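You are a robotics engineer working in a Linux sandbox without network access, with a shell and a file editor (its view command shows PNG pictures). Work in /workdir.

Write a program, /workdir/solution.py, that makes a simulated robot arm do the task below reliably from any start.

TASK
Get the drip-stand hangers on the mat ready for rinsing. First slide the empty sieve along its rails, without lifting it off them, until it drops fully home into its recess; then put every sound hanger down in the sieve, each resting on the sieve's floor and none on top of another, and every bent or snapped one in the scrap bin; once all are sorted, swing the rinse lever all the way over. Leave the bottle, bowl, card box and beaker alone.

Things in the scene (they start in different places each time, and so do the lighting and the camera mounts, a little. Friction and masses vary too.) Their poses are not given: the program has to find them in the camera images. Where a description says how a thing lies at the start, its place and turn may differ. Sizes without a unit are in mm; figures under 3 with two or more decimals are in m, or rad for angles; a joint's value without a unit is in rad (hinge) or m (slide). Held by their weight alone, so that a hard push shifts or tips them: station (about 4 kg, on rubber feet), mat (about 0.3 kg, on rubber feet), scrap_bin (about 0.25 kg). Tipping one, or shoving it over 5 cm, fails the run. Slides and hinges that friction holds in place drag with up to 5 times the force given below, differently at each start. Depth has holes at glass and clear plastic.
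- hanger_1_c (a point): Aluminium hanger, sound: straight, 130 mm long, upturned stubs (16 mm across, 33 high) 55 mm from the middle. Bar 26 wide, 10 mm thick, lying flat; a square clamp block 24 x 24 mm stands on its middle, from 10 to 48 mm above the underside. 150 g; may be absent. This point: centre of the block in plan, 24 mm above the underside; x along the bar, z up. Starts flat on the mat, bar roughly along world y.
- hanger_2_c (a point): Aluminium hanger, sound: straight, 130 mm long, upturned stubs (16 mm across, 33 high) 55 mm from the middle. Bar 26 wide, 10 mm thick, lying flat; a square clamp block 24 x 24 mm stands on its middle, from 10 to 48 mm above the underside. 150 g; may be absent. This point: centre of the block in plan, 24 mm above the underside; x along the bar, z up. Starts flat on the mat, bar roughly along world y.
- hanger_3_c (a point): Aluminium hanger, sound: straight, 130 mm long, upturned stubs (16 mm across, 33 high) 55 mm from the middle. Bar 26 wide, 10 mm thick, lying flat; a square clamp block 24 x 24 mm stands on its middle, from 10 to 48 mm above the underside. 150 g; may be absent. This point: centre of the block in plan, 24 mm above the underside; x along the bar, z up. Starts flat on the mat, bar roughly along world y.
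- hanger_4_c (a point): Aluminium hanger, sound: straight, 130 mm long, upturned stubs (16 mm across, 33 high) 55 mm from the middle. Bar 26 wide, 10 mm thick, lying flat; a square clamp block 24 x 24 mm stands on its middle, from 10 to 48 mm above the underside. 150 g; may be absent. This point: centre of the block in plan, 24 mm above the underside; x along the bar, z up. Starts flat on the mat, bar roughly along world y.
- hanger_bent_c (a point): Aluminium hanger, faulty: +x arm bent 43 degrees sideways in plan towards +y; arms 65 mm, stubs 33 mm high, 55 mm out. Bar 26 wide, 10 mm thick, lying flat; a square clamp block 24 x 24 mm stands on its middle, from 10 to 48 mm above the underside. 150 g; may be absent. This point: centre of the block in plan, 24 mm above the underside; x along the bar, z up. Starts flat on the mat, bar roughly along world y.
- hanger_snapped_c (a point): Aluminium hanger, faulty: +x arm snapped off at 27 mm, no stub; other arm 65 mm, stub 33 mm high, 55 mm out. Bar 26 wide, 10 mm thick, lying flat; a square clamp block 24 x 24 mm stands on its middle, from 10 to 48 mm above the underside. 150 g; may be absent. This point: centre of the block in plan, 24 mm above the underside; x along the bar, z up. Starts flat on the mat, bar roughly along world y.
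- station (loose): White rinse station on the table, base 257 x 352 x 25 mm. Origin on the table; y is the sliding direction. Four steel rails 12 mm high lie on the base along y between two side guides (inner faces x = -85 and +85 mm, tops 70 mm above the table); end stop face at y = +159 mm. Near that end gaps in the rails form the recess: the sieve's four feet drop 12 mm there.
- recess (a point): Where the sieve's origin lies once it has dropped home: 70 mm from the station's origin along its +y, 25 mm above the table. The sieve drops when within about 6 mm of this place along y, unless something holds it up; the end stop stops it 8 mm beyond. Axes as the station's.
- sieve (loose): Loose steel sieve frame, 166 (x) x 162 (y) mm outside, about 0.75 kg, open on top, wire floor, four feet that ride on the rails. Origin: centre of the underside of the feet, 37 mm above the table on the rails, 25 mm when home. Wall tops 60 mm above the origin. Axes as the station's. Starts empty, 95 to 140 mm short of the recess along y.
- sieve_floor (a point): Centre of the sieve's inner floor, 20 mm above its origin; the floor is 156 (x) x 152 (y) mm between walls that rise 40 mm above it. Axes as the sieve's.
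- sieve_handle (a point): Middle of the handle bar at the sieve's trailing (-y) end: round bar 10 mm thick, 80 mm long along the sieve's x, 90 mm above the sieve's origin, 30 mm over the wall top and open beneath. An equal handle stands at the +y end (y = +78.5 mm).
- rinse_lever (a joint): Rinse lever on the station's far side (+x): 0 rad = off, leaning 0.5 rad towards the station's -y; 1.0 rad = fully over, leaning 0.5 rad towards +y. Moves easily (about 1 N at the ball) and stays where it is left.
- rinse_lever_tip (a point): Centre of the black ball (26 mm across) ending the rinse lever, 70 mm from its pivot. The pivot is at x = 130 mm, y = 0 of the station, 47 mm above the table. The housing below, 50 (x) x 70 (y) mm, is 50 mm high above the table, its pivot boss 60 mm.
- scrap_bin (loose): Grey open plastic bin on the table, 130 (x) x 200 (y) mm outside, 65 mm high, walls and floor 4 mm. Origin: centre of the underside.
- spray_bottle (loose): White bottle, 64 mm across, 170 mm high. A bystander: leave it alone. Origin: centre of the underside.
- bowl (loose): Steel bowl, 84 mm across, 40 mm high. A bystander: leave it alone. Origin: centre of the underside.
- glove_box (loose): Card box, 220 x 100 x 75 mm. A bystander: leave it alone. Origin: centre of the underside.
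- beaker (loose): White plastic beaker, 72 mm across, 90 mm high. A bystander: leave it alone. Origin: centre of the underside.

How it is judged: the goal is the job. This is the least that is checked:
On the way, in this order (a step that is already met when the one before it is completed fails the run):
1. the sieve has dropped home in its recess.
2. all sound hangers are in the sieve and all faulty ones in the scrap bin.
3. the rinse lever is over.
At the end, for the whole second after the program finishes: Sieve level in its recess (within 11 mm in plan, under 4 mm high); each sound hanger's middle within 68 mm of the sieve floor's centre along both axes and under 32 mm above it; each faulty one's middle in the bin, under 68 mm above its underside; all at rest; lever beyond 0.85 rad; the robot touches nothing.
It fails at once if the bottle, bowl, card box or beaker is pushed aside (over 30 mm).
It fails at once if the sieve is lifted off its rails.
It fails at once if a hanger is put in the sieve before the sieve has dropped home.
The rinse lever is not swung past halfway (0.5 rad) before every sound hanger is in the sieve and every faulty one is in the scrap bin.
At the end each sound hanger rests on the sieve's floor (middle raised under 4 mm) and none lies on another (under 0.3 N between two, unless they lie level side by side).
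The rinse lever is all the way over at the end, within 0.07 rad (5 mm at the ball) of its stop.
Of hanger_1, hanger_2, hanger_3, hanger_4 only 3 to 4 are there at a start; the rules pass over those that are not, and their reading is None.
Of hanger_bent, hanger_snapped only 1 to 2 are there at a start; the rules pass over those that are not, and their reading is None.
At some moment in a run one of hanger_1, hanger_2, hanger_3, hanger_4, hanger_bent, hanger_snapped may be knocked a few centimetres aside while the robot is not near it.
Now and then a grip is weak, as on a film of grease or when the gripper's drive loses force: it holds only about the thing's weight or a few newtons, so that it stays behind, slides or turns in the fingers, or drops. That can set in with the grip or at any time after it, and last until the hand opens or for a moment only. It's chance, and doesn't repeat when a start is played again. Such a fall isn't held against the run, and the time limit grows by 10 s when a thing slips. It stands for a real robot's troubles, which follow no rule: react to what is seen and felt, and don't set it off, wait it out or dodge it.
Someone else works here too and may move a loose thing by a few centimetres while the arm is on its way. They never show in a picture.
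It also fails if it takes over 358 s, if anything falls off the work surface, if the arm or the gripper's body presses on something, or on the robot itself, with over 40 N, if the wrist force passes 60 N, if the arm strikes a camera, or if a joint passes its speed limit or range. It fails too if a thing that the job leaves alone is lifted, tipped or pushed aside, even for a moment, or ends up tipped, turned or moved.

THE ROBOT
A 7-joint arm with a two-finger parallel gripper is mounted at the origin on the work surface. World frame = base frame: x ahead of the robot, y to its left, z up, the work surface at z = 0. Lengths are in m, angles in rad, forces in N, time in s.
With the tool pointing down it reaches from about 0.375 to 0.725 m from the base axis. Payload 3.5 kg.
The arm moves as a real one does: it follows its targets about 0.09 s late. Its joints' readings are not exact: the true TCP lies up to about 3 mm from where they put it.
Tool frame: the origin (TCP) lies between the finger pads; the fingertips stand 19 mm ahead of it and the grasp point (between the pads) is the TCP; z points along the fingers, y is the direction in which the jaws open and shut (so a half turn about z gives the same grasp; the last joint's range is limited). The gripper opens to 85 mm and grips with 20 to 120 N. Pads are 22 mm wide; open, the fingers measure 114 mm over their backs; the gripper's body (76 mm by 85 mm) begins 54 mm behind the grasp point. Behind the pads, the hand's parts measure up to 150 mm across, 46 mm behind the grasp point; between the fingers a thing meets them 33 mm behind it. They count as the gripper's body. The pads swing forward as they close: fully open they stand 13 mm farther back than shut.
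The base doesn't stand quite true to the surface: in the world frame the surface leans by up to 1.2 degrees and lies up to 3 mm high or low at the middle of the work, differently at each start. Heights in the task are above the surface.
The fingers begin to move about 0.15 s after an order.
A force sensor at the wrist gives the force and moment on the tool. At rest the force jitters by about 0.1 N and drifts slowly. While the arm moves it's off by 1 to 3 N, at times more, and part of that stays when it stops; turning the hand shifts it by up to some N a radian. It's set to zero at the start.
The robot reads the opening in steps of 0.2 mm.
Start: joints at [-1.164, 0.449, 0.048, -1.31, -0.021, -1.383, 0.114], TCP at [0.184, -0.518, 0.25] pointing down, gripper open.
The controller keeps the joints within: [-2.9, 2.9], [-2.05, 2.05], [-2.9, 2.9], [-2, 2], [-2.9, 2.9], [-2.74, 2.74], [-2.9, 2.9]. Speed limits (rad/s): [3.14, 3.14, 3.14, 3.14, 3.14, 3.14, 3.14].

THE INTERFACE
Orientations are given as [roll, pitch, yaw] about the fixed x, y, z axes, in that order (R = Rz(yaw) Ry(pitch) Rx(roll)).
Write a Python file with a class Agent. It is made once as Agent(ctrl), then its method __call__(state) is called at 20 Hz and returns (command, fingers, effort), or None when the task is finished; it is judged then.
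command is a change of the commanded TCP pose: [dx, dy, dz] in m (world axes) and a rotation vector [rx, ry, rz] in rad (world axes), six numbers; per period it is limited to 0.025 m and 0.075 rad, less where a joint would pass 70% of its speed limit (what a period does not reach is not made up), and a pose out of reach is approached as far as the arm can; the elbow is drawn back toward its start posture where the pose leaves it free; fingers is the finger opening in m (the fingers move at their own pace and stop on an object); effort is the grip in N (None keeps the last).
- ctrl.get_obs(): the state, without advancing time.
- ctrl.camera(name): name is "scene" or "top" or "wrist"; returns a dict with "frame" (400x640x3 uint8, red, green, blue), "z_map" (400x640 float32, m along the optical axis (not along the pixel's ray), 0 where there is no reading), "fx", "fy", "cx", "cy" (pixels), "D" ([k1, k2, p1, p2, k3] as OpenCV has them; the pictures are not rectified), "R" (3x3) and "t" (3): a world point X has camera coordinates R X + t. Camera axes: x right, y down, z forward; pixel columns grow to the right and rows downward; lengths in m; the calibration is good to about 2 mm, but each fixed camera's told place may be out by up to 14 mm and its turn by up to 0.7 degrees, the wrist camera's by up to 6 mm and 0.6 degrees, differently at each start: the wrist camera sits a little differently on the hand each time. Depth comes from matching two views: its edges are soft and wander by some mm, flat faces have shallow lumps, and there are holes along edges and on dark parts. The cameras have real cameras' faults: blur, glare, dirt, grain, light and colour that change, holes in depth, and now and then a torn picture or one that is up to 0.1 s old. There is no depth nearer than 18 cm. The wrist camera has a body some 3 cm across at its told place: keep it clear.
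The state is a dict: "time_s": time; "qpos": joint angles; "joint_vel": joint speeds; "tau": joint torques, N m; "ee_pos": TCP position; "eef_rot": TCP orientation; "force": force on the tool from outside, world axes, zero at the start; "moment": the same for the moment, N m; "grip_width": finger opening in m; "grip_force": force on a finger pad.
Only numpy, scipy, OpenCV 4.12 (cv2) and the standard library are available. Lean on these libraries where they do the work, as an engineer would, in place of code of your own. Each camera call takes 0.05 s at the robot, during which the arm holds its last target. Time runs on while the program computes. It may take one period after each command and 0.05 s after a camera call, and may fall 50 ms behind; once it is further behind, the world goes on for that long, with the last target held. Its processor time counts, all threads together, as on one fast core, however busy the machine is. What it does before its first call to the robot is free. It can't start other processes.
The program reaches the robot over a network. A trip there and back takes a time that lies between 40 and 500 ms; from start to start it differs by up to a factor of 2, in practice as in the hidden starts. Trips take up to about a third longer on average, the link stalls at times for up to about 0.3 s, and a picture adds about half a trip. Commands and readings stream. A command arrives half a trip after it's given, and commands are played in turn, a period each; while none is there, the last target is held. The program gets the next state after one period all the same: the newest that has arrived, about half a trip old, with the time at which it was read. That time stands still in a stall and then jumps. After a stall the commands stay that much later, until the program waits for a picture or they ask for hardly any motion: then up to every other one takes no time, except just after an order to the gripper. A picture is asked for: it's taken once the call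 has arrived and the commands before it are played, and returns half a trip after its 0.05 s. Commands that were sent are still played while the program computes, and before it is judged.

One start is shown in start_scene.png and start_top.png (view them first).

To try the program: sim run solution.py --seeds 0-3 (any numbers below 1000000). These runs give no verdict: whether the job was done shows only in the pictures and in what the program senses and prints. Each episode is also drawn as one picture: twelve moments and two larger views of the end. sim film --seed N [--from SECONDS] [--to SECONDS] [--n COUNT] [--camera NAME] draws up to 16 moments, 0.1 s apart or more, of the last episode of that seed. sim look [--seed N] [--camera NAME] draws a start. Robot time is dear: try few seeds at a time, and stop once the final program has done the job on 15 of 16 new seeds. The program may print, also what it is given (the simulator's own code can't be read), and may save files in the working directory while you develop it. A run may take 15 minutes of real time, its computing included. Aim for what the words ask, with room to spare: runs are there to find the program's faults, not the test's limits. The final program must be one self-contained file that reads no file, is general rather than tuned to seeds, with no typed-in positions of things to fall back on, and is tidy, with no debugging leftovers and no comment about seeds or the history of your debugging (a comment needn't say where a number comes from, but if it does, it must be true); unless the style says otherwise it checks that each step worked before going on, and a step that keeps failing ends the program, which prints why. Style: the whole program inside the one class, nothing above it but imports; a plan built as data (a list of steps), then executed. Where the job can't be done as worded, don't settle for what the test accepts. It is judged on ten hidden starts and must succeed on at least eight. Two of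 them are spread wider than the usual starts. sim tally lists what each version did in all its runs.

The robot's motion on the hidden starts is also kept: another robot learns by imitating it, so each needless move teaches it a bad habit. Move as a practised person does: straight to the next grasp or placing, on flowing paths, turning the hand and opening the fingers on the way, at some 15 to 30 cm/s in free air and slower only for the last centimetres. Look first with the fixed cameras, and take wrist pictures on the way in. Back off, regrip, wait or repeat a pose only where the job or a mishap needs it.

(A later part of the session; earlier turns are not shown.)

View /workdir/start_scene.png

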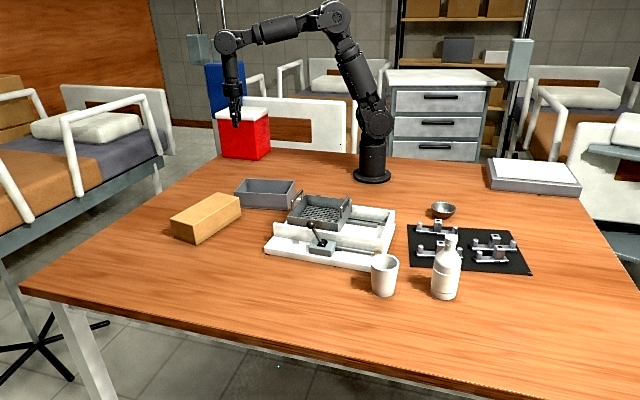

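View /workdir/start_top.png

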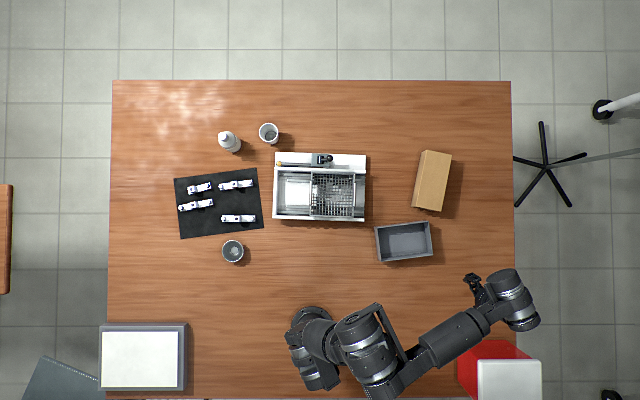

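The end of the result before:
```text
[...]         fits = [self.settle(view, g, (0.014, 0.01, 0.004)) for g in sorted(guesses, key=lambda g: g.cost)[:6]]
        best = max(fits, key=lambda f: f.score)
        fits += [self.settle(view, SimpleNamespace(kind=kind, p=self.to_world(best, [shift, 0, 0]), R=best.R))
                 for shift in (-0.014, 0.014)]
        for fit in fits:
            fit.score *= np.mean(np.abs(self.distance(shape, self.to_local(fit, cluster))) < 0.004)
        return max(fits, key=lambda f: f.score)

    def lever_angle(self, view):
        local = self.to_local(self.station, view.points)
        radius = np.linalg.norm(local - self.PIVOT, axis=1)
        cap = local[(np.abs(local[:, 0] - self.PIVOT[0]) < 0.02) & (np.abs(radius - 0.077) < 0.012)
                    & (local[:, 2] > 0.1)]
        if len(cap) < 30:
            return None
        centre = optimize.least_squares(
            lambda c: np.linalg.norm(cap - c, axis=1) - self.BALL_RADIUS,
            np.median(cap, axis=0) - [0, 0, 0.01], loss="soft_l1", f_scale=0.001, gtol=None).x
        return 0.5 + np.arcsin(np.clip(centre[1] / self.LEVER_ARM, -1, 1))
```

```bash
cd /workdir && wc -l solution.py && sed -n 1,420p solution.py
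```

```bash
cd /workdir && sed -n 420,800p solution.py
```

```bash
cd /workdir && sed -n 800,1250p solution.py; cat dev/mk.py; cat dev/drop.txt; sim tally
```

```text
1208 solution.py
from itertools import product
from types import SimpleNamespace

import cv2
import numpy as np
from scipy import ndimage, optimize, signal
from scipy.spatial.transform import Rotation


class Agent:
    """Slides the sieve home, sorts the hangers and swings the rinse lever.

    The top camera gives the layout, from which a list of steps is built. Each
    step finds its thing again with the wrist camera on the way in, by fitting
    a box model to the depth picture. Hangers are gripped by the block with the
    jaws along the bar, so the fingers stay inside the hanger's own outline and
    four hangers fit side by side in the sieve.

    A step is a generator of commands. It returns None when it has checked its
    result, or else the reason why it has to be tried again.
    """

    PERIOD = 0.05
    FREE_SPEED, NEAR_SPEED, TOUCH_SPEED, TURN_SPEED = 0.27, 0.16, 0.035, 0.9
    CRUISE, HOVER = 0.195, 0.16            # TCP heights above the table
    NEAR_REACH, FAR_REACH = 0.39, 0.68     # outside these radii the hand leans
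    LEAN, HAND_LENGTH = 0.3, 0.3
    GRIP_FORCE = 20.0
    JAWS_BLOCK, JAWS_HANDLE, JAWS_BALL = 0.046, 0.030, 0.042
    BAR_WIDTH = 0.026
    # Ways to grip a hanger, the best first: its axis between the jaws, its width there, the point gripped.
    GRIPS = ((0, 0.024, (0, 0, 0.035)), (0, 0.024, (0, 0, 0.044)), (1, 0.024, (0, 0, 0.035)),
             (2, 0.048, (0, 0, 0.024)), (1, 0.026, (0, 0, 0.005)), (1, 0.026, (-0.03, 0, 0.005)),
             (2, 0.010, (-0.03, 0, 0.005)), (2, 0.010, (0.03, 0, 0.005)))
    TIP = 0.019                            # fingertips ahead of the TCP
    CAMERA = np.array([0.080, 0.0165, -0.123])   # wrist camera in the tool frame
    HALO = 2.5                             # pixels by which holes in depth overhang a near thing
    CELL = 0.004                           # height map cell
    STRIP, LEAST_GAP = 0.002, 0.0035       # strips of the sieve's floor; least room beside a hanger
    KINDS = ("sound", "bent", "snapped")
    RECESS = np.array([0.0, 0.070, 0.025])
    HANDLE = np.array([0.0, -0.0785, 0.090])
    PIVOT, LEVER_ARM, BALL_RADIUS = np.array([0.130, 0.0, 0.047]), 0.070, 0.013
    INSIDE = {"sieve": (0.078, 0.076, 0.020), "bin": (0.061, 0.096, 0.004)}  # half x, half y, floor

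    def __init__(self, ctrl):
        self.ctrl = ctrl
        self.shapes = self.build_shapes()
        self.rays = {}
        self.mount_error = np.zeros(3)     # wrist camera: true minus told place, camera axes
        self.top_shift = np.zeros(3)       # from the top camera's frame to the arm's
        self.station = self.sieve = self.bin = self.table = self.tall = None
        self.hangers, self.clutter = [], []
        self.taken = np.zeros(round(2 * self.INSIDE["sieve"][0] / self.STRIP), bool)
        self.repairs, self.failure = 0, None
        self.plan = [self.step("calibrate the wrist camera", self.calibrate),
                     self.step("survey the table", self.survey)]
        self.state = ctrl.get_obs()
        self.pos = np.array(self.state["ee_pos"])
        self.rot = Rotation.from_euler("xyz", self.state["eef_rot"])
        self.jaws, self.held_width = 0.085, 0.0
        self.commands = self.execute()

    def __call__(self, state):
        self.state = state
        return next(self.commands, None)

    # ------------------------------------------------------------------ plan

    @staticmethod
    def step(name, action, *args, tries=4):
        return SimpleNamespace(name=name, action=action, args=args, tries=tries)

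    def sorting_steps(self, hangers):
        """Scrap goes first, while the sieve is empty; then sound ones, far to near, like the lanes."""
        order = sorted(hangers, key=lambda h: (h.kind == "sound", -h.p[0] - self.usual_hand(h).apply([0, 0, 1])[0]))
        return [self.step("sort a hanger", self.sort, h, tries=7) for h in order] + [
            self.step("inspect the sorting", self.inspect)]

    def repair(self, steps):
        """Put extra steps at the head of the plan, unless that has been needed too often."""
        self.repairs += 1
        if self.repairs > 8:
            return self.abandon("hangers keep turning up out of place")
        self.plan[:0] = steps

    def abandon(self, reason):
        self.failure = reason
        return reason

    def execute(self):
        while self.plan:
            step = self.plan.pop(0)
            for _ in range(step.tries):
                trouble = yield from step.action(*step.args)
                if trouble is None or self.failure:
                    break
                print(f"{self.state['time_s']:.1f} s, {step.name}: {trouble}")
            if trouble:
                print(f"Giving up: could not {step.name}: {trouble}")
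                return
        print("Sieve home, hangers sorted, lever over.")

    # ----------------------------------------------------------------- steps

    def calibrate(self):
        """Find the wrist camera's true place from the open fingers' outline.

        The fingers are too near to have depth, so they show as two large holes.
        """
        yield self.command()
        cam = self.ctrl.camera("wrist")
        holes, _ = ndimage.label(ndimage.binary_opening(cam["z_map"] == 0, iterations=3))
        focal, centre = np.array([cam["fx"], cam["fy"]]), np.array([cam["cx"], cam["cy"]])
        opening = self.state["grip_width"]
        told, seen = [], []
        for side in (-1, 1):
            corner = self.pos + self.rot.apply([0.009, side * opening / 2, self.TIP - 0.013])
            told.append(cam["R"] @ corner + cam["t"])
            u, v = (told[-1][:2] / told[-1][2] * focal + centre).astype(int)
            around = holes[v:v + 80, u - 25 + 25 * side:u + 25 + 25 * side]
            if not around.any():
                return "a finger is not in the picture"
            finger = holes == np.bincount(around[around > 0]).argmax()
            top = np.argmax(finger.sum(axis=1) > 12)
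            rows = finger[top + 4:top + 24]
            edge = rows.argmax(axis=1) if side > 0 else rows.shape[1] - 1 - rows[:, ::-1].argmax(axis=1)
            seen.append((np.array([np.mean(edge) + side * self.HALO, top + self.HALO + 7]) - centre) / focal)
        told, seen = np.array(told), np.array(seen)
        fit = optimize.least_squares(
            lambda e: ((told - e)[:, :2] - seen * (told - e)[:, 2:]).ravel(), np.zeros(3))
        if np.linalg.norm(fit.x) > 0.012 or np.abs(fit.fun).max() > 0.0015:
            return "the fingers' outline is unclear"
        self.mount_error = fit.x

    def survey(self):
        """Find everything from above and lay out the rest of the plan."""
        yield self.command()
        view = self.top_view()
        middle = np.array([0.55, 0.0])
        self.station = self.match(view, "station", middle, np.array([0.2, 0.4]), np.radians(np.arange(-36, 37, 3)))
        self.sieve = self.match(view, "sieve", self.station.p, 0.09, [self.yaw(self.station.R)], 0.037)
        self.bin = self.match(view, "bin", middle, np.array([0.32, 0.58]), np.radians(np.arange(-48, 49, 4)))
        if max(self.station.misfit, self.bin.misfit) > 0.019 or self.sieve.misfit > 0.03:
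            return "the station, the sieve or the bin is not to be seen"
        self.hangers = self.loose_hangers(view)
        if not self.hangers:
            return "no hangers are to be seen"
        self.clutter = [p for p in self.lumps(view) if self.is_new(p, [h.p for h in self.hangers], 0.075)]
        self.top_station = self.station.p.copy()
        tall = view.points[(view.heights > 0.08) & (view.heights < 0.2)]
        self.tall = tall[self.on_open_table(tall) & (np.hypot(*tall[:, :2].T) > 0.3)
                         & (np.hypot(*(tall - self.pos)[:, :2].T) > 0.2)]
        self.plan += [self.step("slide the sieve home", self.slide_sieve),
                      *self.sorting_steps(self.hangers),
                      self.step("swing the rinse lever", self.swing_lever)]

    def slide_sieve(self):
        """Push the trailing handle with the jaws loose round it, so the sieve is free to drop."""
        self.jaws = self.JAWS_HANDLE
        hand = self.hand(self.yaw(self.sieve.R))
        yield from self.travel(self.above(self.to_world(self.sieve, self.HANDLE + [0, 0.012, 0]),
                                          self.CRUISE + 0.015), hand)
        if not self.find_station((yield from self.wrist_view())):
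            return "the station is not where it was"
        if self.top_station is not None:
            self.adopt_arm_frame()
        if not self.sieve_is_home():
            hand = self.hand(self.yaw(self.sieve.R))
            along, up = self.station.R.apply([0, 1, 0]), np.array([0, 0, 1.0])
            start = self.to_world(self.sieve, self.HANDLE - [0, 0, 0.006])
            way = self.RECESS[1] + 0.002 - self.to_local(self.station, self.sieve.p)[1]
            end = start + along * (way + self.JAWS_HANDLE / 2 - 0.005)
            blocked = yield from self.move(
                [(start + 0.045 * up, hand, self.NEAR_SPEED), (start, hand, 0.07),
                 (start + 0.014 * along, hand, 0.04), (end - 0.015 * along, hand, 0.08),
                 (end, hand, 0.025)], self.force_guard(22.0), blend=0.3)
            if blocked:
                yield from self.yield_to(blocked)
            self.sieve.p = self.sieve.p + along * ((self.pos - start) @ along - 0.01)
            yield from self.open_jaws(self.JAWS_BLOCK)
            yield from self.travel(*self.viewpoint(self.sieve, hand))
            if not self.find_station((yield from self.wrist_view())):
                return "the sieve is not to be seen after the push"
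        return None if self.sieve_is_home() else "the sieve has not dropped into its recess"

    def sort(self, hanger):
        """Take one hanger, wherever it lies, to the sieve or the bin."""
        trouble = yield from self.locate(hanger)
        if trouble or not hanger.seen:
            return trouble
        if self.rests_in_place(hanger):
            taken = self.taken | self.strips_under(hanger)
            if hanger.kind != "sound" or self.share_out(taken, self.widths_to_come(hanger))[0] > self.LEAST_GAP:
                hanger.placed, self.taken = True, taken
                return None
        trouble = yield from self.pick(hanger)
        return trouble or (yield from self.place(hanger))

    def make_room(self):
        """Plan to lay afresh the hanger in the sieve that is most in the way."""
        trouble = yield from self.take_stock()
        if trouble:
            return trouble
        worst = max(self.contents(self.sieve), key=lambda h: self.share_out(
            self.taken & ~self.strips_under(h), [self.BAR_WIDTH, *self.widths_to_come(h)])[0])
        worst.placed, worst.fallen = False, True
        return self.repair([self.step("sort a hanger", self.sort, worst, tries=7)])

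    def inspect(self):
        """Check the sieve from close by and the table from above; plan more sorting if need be."""
        trouble = yield from self.take_stock()
        if trouble:
            return trouble
        redo = [h for h in self.contents(self.sieve) if h.lost or not self.rests_in_place(h)]
        for hanger in redo:
            hanger.placed, hanger.fallen = False, True
        strays = self.loose_hangers(self.top_view())
        self.hangers += strays
        if redo or strays:
            print(f"{len(redo)} hanger(s) lie badly in the sieve, {len(strays)} left on the table")
            return self.repair(self.sorting_steps(redo + strays))

    def swing_lever(self):
        """Push the ball along its arc with the jaws loose round it, up to the stop."""
        self.jaws = self.JAWS_BALL
        start = self.to_world(self.station, self.ball(0.0))
        hand = self.hand(self.yaw(self.station.R), self.LEAN * (np.hypot(*start[:2]) > self.FAR_REACH))
        along, up = self.station.R.apply([0, 1, 0]), np.array([0, 0, 1.0])
        play = self.JAWS_BALL / 2 - self.BALL_RADIUS
        begin = self.station.lever
        start = self.to_world(self.station, self.ball(begin)) + 0.003 * up
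        arc = [(self.to_world(self.station, self.ball(a)) + 0.003 * up + play * along, hand,
                0.07 if a < 0.9 else 0.03) for a in np.linspace(begin, 1.0, 8)]
        blocked = yield from self.move(
            [(self.above(start, self.CRUISE - 0.015), hand, self.FREE_SPEED),
             (start + 0.03 * up, hand, self.NEAR_SPEED), (start, hand, 0.06), *arc,
             (arc[-1][0] + 0.003 * along, hand, 0.015)], self.force_guard(25.0), blend=0.3)
        if blocked:
            yield from self.yield_to(blocked)
        yield from self.open_jaws(self.JAWS_BALL + 0.016)
        yield from self.move([(self.pos - hand.apply([0, 0, 0.105]), hand, 0.2)])
        for _ in range(3):
            view = yield from self.wrist_view()
            self.station.p, self.station.R = self.refine(view, self.station, (0.006, 0.003))
            angle = self.lever_angle(view)
            if angle is not None:
                self.station.lever = angle
                return None if angle > 0.95 else f"the lever stands at {angle:.2f} rad"
        return "the lever's ball is not to be seen"

    # -------------------------------------------------------- hanger handling

    def locate(self, hanger):
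        """Go over the place where the hanger is expected and measure its pose."""
        misses = 0
        for _ in range(4):
            if hanger.fallen:
                hand = self.hand(0.0, self.LEAN * (np.hypot(*hanger.p[:2]) > self.FAR_REACH))
                height = self.CRUISE + 0.02
            else:
                hand, height = self.usual_hand(hanger), self.HOVER
            yield from self.travel(*self.viewpoint(hanger, hand, height), jaws=self.JAWS_BLOCK)
            view = yield from self.wrist_view()
            found = self.find_hanger(view, hanger)
            if found:
                off_centre = np.linalg.norm((found.p - hanger.p)[:2])
                hanger.kind, hanger.p, hanger.R = found.kind, found.p, found.R
                hanger.seen, hanger.lost, hanger.surroundings = True, False, view.points
                if off_centre < 0.05:       # farther out, an arm may be out of sight
                    return None
            else:
                misses += 1
                if misses == 2:
                    break
        hanger.fallen = True
        return (yield from self.search(hanger))

    def search(self, hanger):
        """Pick the next place to look for a lost hanger: a new lump on the table, or the sieve or bin."""
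        self.clutter.append(hanger.p)
        others = [h.p for h in self.hangers if h is not hanger]
        aside = self.bin if hanger.p[1] > self.station.p[1] - 0.05 else self.sieve
        for step_aside in (False, True):
            if step_aside:
                yield from self.travel(*self.viewpoint(aside, self.hand(0.0)))
            yield from self.hold(3)
            spots = [p for p in self.lumps(self.top_view())
                     if self.is_new(p, self.clutter, 0.035) and self.is_new(p, others, 0.07)]
            if spots:
                hanger.p = min(spots, key=lambda p: np.linalg.norm((p - hanger.p)[:2]))
                return "it lies somewhere else"
        if not hanger.seen:
            print("What the top camera took for a hanger is none")
            self.hangers = [h for h in self.hangers if h is not hanger]
            return None
        spots = [box.p for box in (self.sieve, self.bin, self.station) if self.is_new(box.p, self.clutter, 0.02)]
        hanger.p = min(spots or [self.sieve.p], key=lambda p: np.linalg.norm((p - hanger.p)[:2])).copy()
        return "it is not on the open table"

    def hand_along(self, axis, lean):
        """The hand with its jaws along an axis and the camera on the far side."""
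        axis = axis * (1 if axis[1] < 0 else -1)
        slope = np.arctan2(axis[2], np.hypot(*axis[:2]))
        return self.hand(np.arctan2(axis[0], -axis[1]), lean, slope * (abs(slope) > 0.06))

    def usual_lean(self, point, axis):
        """The least lean that reaches the point and keeps the wrist camera off tall things."""
        radius = np.hypot(*point[:2])
        if radius < self.NEAR_REACH:
            return -self.LEAN
        for lean in [0.0, self.LEAN, 0.5][int(radius > self.FAR_REACH):]:
            offset = self.tall - (point + self.hand_along(axis, lean).apply(self.CAMERA))
            if not np.any((np.hypot(offset[:, 0], offset[:, 1]) < 0.055) & (offset[:, 2] > -0.03)):
                break
        return lean

    def usual_hand(self, hanger):
        bar = hanger.R.apply([1, 0, 0])
        return self.hand_along(bar, self.usual_lean(self.to_world(hanger, self.GRIPS[0][2]), bar))

    def free_grasp(self, hanger):
        """The first grasp that has the pads on the block and a clear way in, if there is one."""
        shape = self.shapes[hanger.kind]
        own = self.to_world(hanger, shape.skin)
        seen = self.thinned(hanger.surroundings[np.abs(hanger.surroundings - hanger.p).max(axis=1) < 0.15], 12000)
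        seen = seen[self.distance(shape, self.to_local(hanger, seen)) > 0.005]
        ground = np.array(list(product(*[np.arange(-0.07, 0.07, 0.005)] * 2, [0]))) + hanger.p
        ground[:, 2] = self.outline(hanger)[:, 2].min()
        walls = [self.to_world(thing, self.shapes[thing.kind].skin) for thing in (self.station, self.sieve, self.bin)]
        points = np.vstack([own, seen, ground, self.tall, *walls])
        points = points[np.linalg.norm(points - hanger.p, axis=1) < 0.22]
        axes = hanger.R.as_matrix().T
        for (index, width, centre), extra_lean, back, spare in product(
                [grip for grip in self.GRIPS if abs(axes[grip[0], 2]) < 0.7],
                (0.0, 0.3, -0.3, 0.55, -0.55), (0.0, 0.006, 0.012, 0.018), (0.022, 0.010)):
            axis, middle = axes[index], self.to_world(hanger, centre)
            lean = self.usual_lean(middle, axis) + extra_lean
            hand = self.hand_along(axis, lean)
            point, opening = middle - hand.apply([0, 0, back]), width + spare
            wrist = np.hypot(*(point - hand.apply([0, 0, self.HAND_LENGTH]))[:2])
            if extra_lean and (abs(lean) > 0.6 or not self.NEAR_REACH < wrist < self.FAR_REACH):
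                continue
            x, y, z = hand.inv().apply(own - point).T
            pinched = y[(np.abs(x) < 0.012) & (np.abs(y) < opening / 2) & (np.abs(z) < self.TIP)]
            faces = [np.sum(np.abs(side * pinched - width / 2) < 0.0015) for side in (-1, 1)]
            if min(faces) >= 6 and np.abs(pinched).max() < width / 2 + 0.002 and self.is_clear(
                    hand.inv().apply(points - point), opening):
                return point, hand, width, opening
        return None

    def is_clear(self, points, opening):
        """Whether the open hand, coming in along its fingers, misses points given in its final frame."""
        x, y, behind = np.abs(points[:, 0]), np.abs(points[:, 1]), -points[:, 2]
        outer = np.interp(behind, [-0.009, -0.008, 0.02, 0.046, 0.058],
                          [*(opening / 2 + np.array([0.009, 0.016, 0.018, 0.034])), 0.068])
        fingers = (behind > -self.TIP - 0.002) & (x < np.where(behind > 0.02, 0.02, 0.013)) & (y < outer) \
            & ((y > opening / 2 - 0.001) | (behind > 0.031))
        body = (behind > 0.052) & (x < 0.04) & (y < 0.045)
        camera = (np.hypot(*(points - self.CAMERA)[:, :2].T) < 0.025) & (behind > -self.CAMERA[2] - 0.025)
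        return np.sum(fingers | body | camera) < 3

    def pick(self, hanger):
        grasp = self.free_grasp(hanger)
        if not grasp:
            return "there is no room for the fingers"
        point, hand, width, self.jaws = grasp
        hanger.opening, back = self.jaws, -hand.apply([0, 0, 1.0])
        start = point + 0.06 * back
        legs = [(start, hand, self.NEAR_SPEED), (point + 0.02 * back, hand, 0.12), (point, hand, 0.06)]
        if hanger.fallen:           # it may lie between walls: line up well above it
            legs.insert(0, (point + 0.11 * back, hand, self.NEAR_SPEED))
        blocked = yield from self.move(legs, self.force_guard(12.0), blend=0.35)
        if blocked:
            yield from self.yield_to(blocked)
            return "the fingers met something on the way down"
        self.jaws, self.held_width = max(width - 0.014, 0.0), width
        for _ in range(60):
            yield self.command()
            excess = self.state["grip_width"] - width
            if excess < -0.005 or (excess < 0.004 and self.state["grip_force"] > 0.4 * self.GRIP_FORCE):
                break
        if not -0.005 < excess < 0.004:
            yield from self.open_jaws(hanger.opening)
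            return "the jaws did not close on the block"
        hanger.origin = point, hand
        if self.is_within(hanger, self.sieve):
            hanger.origin = None
            self.taken &= ~self.strips_under(hanger)
        # The jaws square the block to the pads.
        held = hand.inv() * hanger.R
        axes = held.as_matrix().T
        squared = max((*axes, *-axes), key=lambda a: a[1])
        hanger.held_R = Rotation.align_vectors([[0, 1, 0]], [squared])[0] * held
        hanger.held_p = -hanger.held_R.apply(self.to_local(hanger, point))

    def place(self, hanger):
        """Carry the held hanger to where it belongs, see where there is room, and set it down."""
        box = self.destination(hanger)
        point, hand, gap = self.berth(hanger, None)
        for _ in range(6):
            # The held hanger hides what lies behind it from the camera.
            lookout = min(self.to_local(box, point)[0] + 0.015, 0.005) if box is self.sieve else -0.015
            spot = SimpleNamespace(p=self.to_world(box, [lookout, 0, 0]))
            dropped = yield from self.travel(*self.viewpoint(spot, hand), watch=self.drop_guard)
            if not dropped:
                view = yield from self.wrist_view()
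                dropped = self.drop_guard(self.state)
            if dropped:
                return self.after_drop(hanger, dropped)
            if self.find_box(view, box):
                point, hand, gap = self.berth(hanger, view)
                if box is self.bin or -0.024 < self.to_local(box, point)[0] - self.to_local(box, spot.p)[0] < 0.075:
                    break
        else:
            return self.abandon(f"the {box.kind} is not to be seen")
        if not self.sieve_is_home():
            return self.abandon("the sieve is out of its recess")
        sag = self.sag(view, hanger)
        if box is self.sieve and gap < self.LEAST_GAP and hanger.origin and self.contents(box):
```

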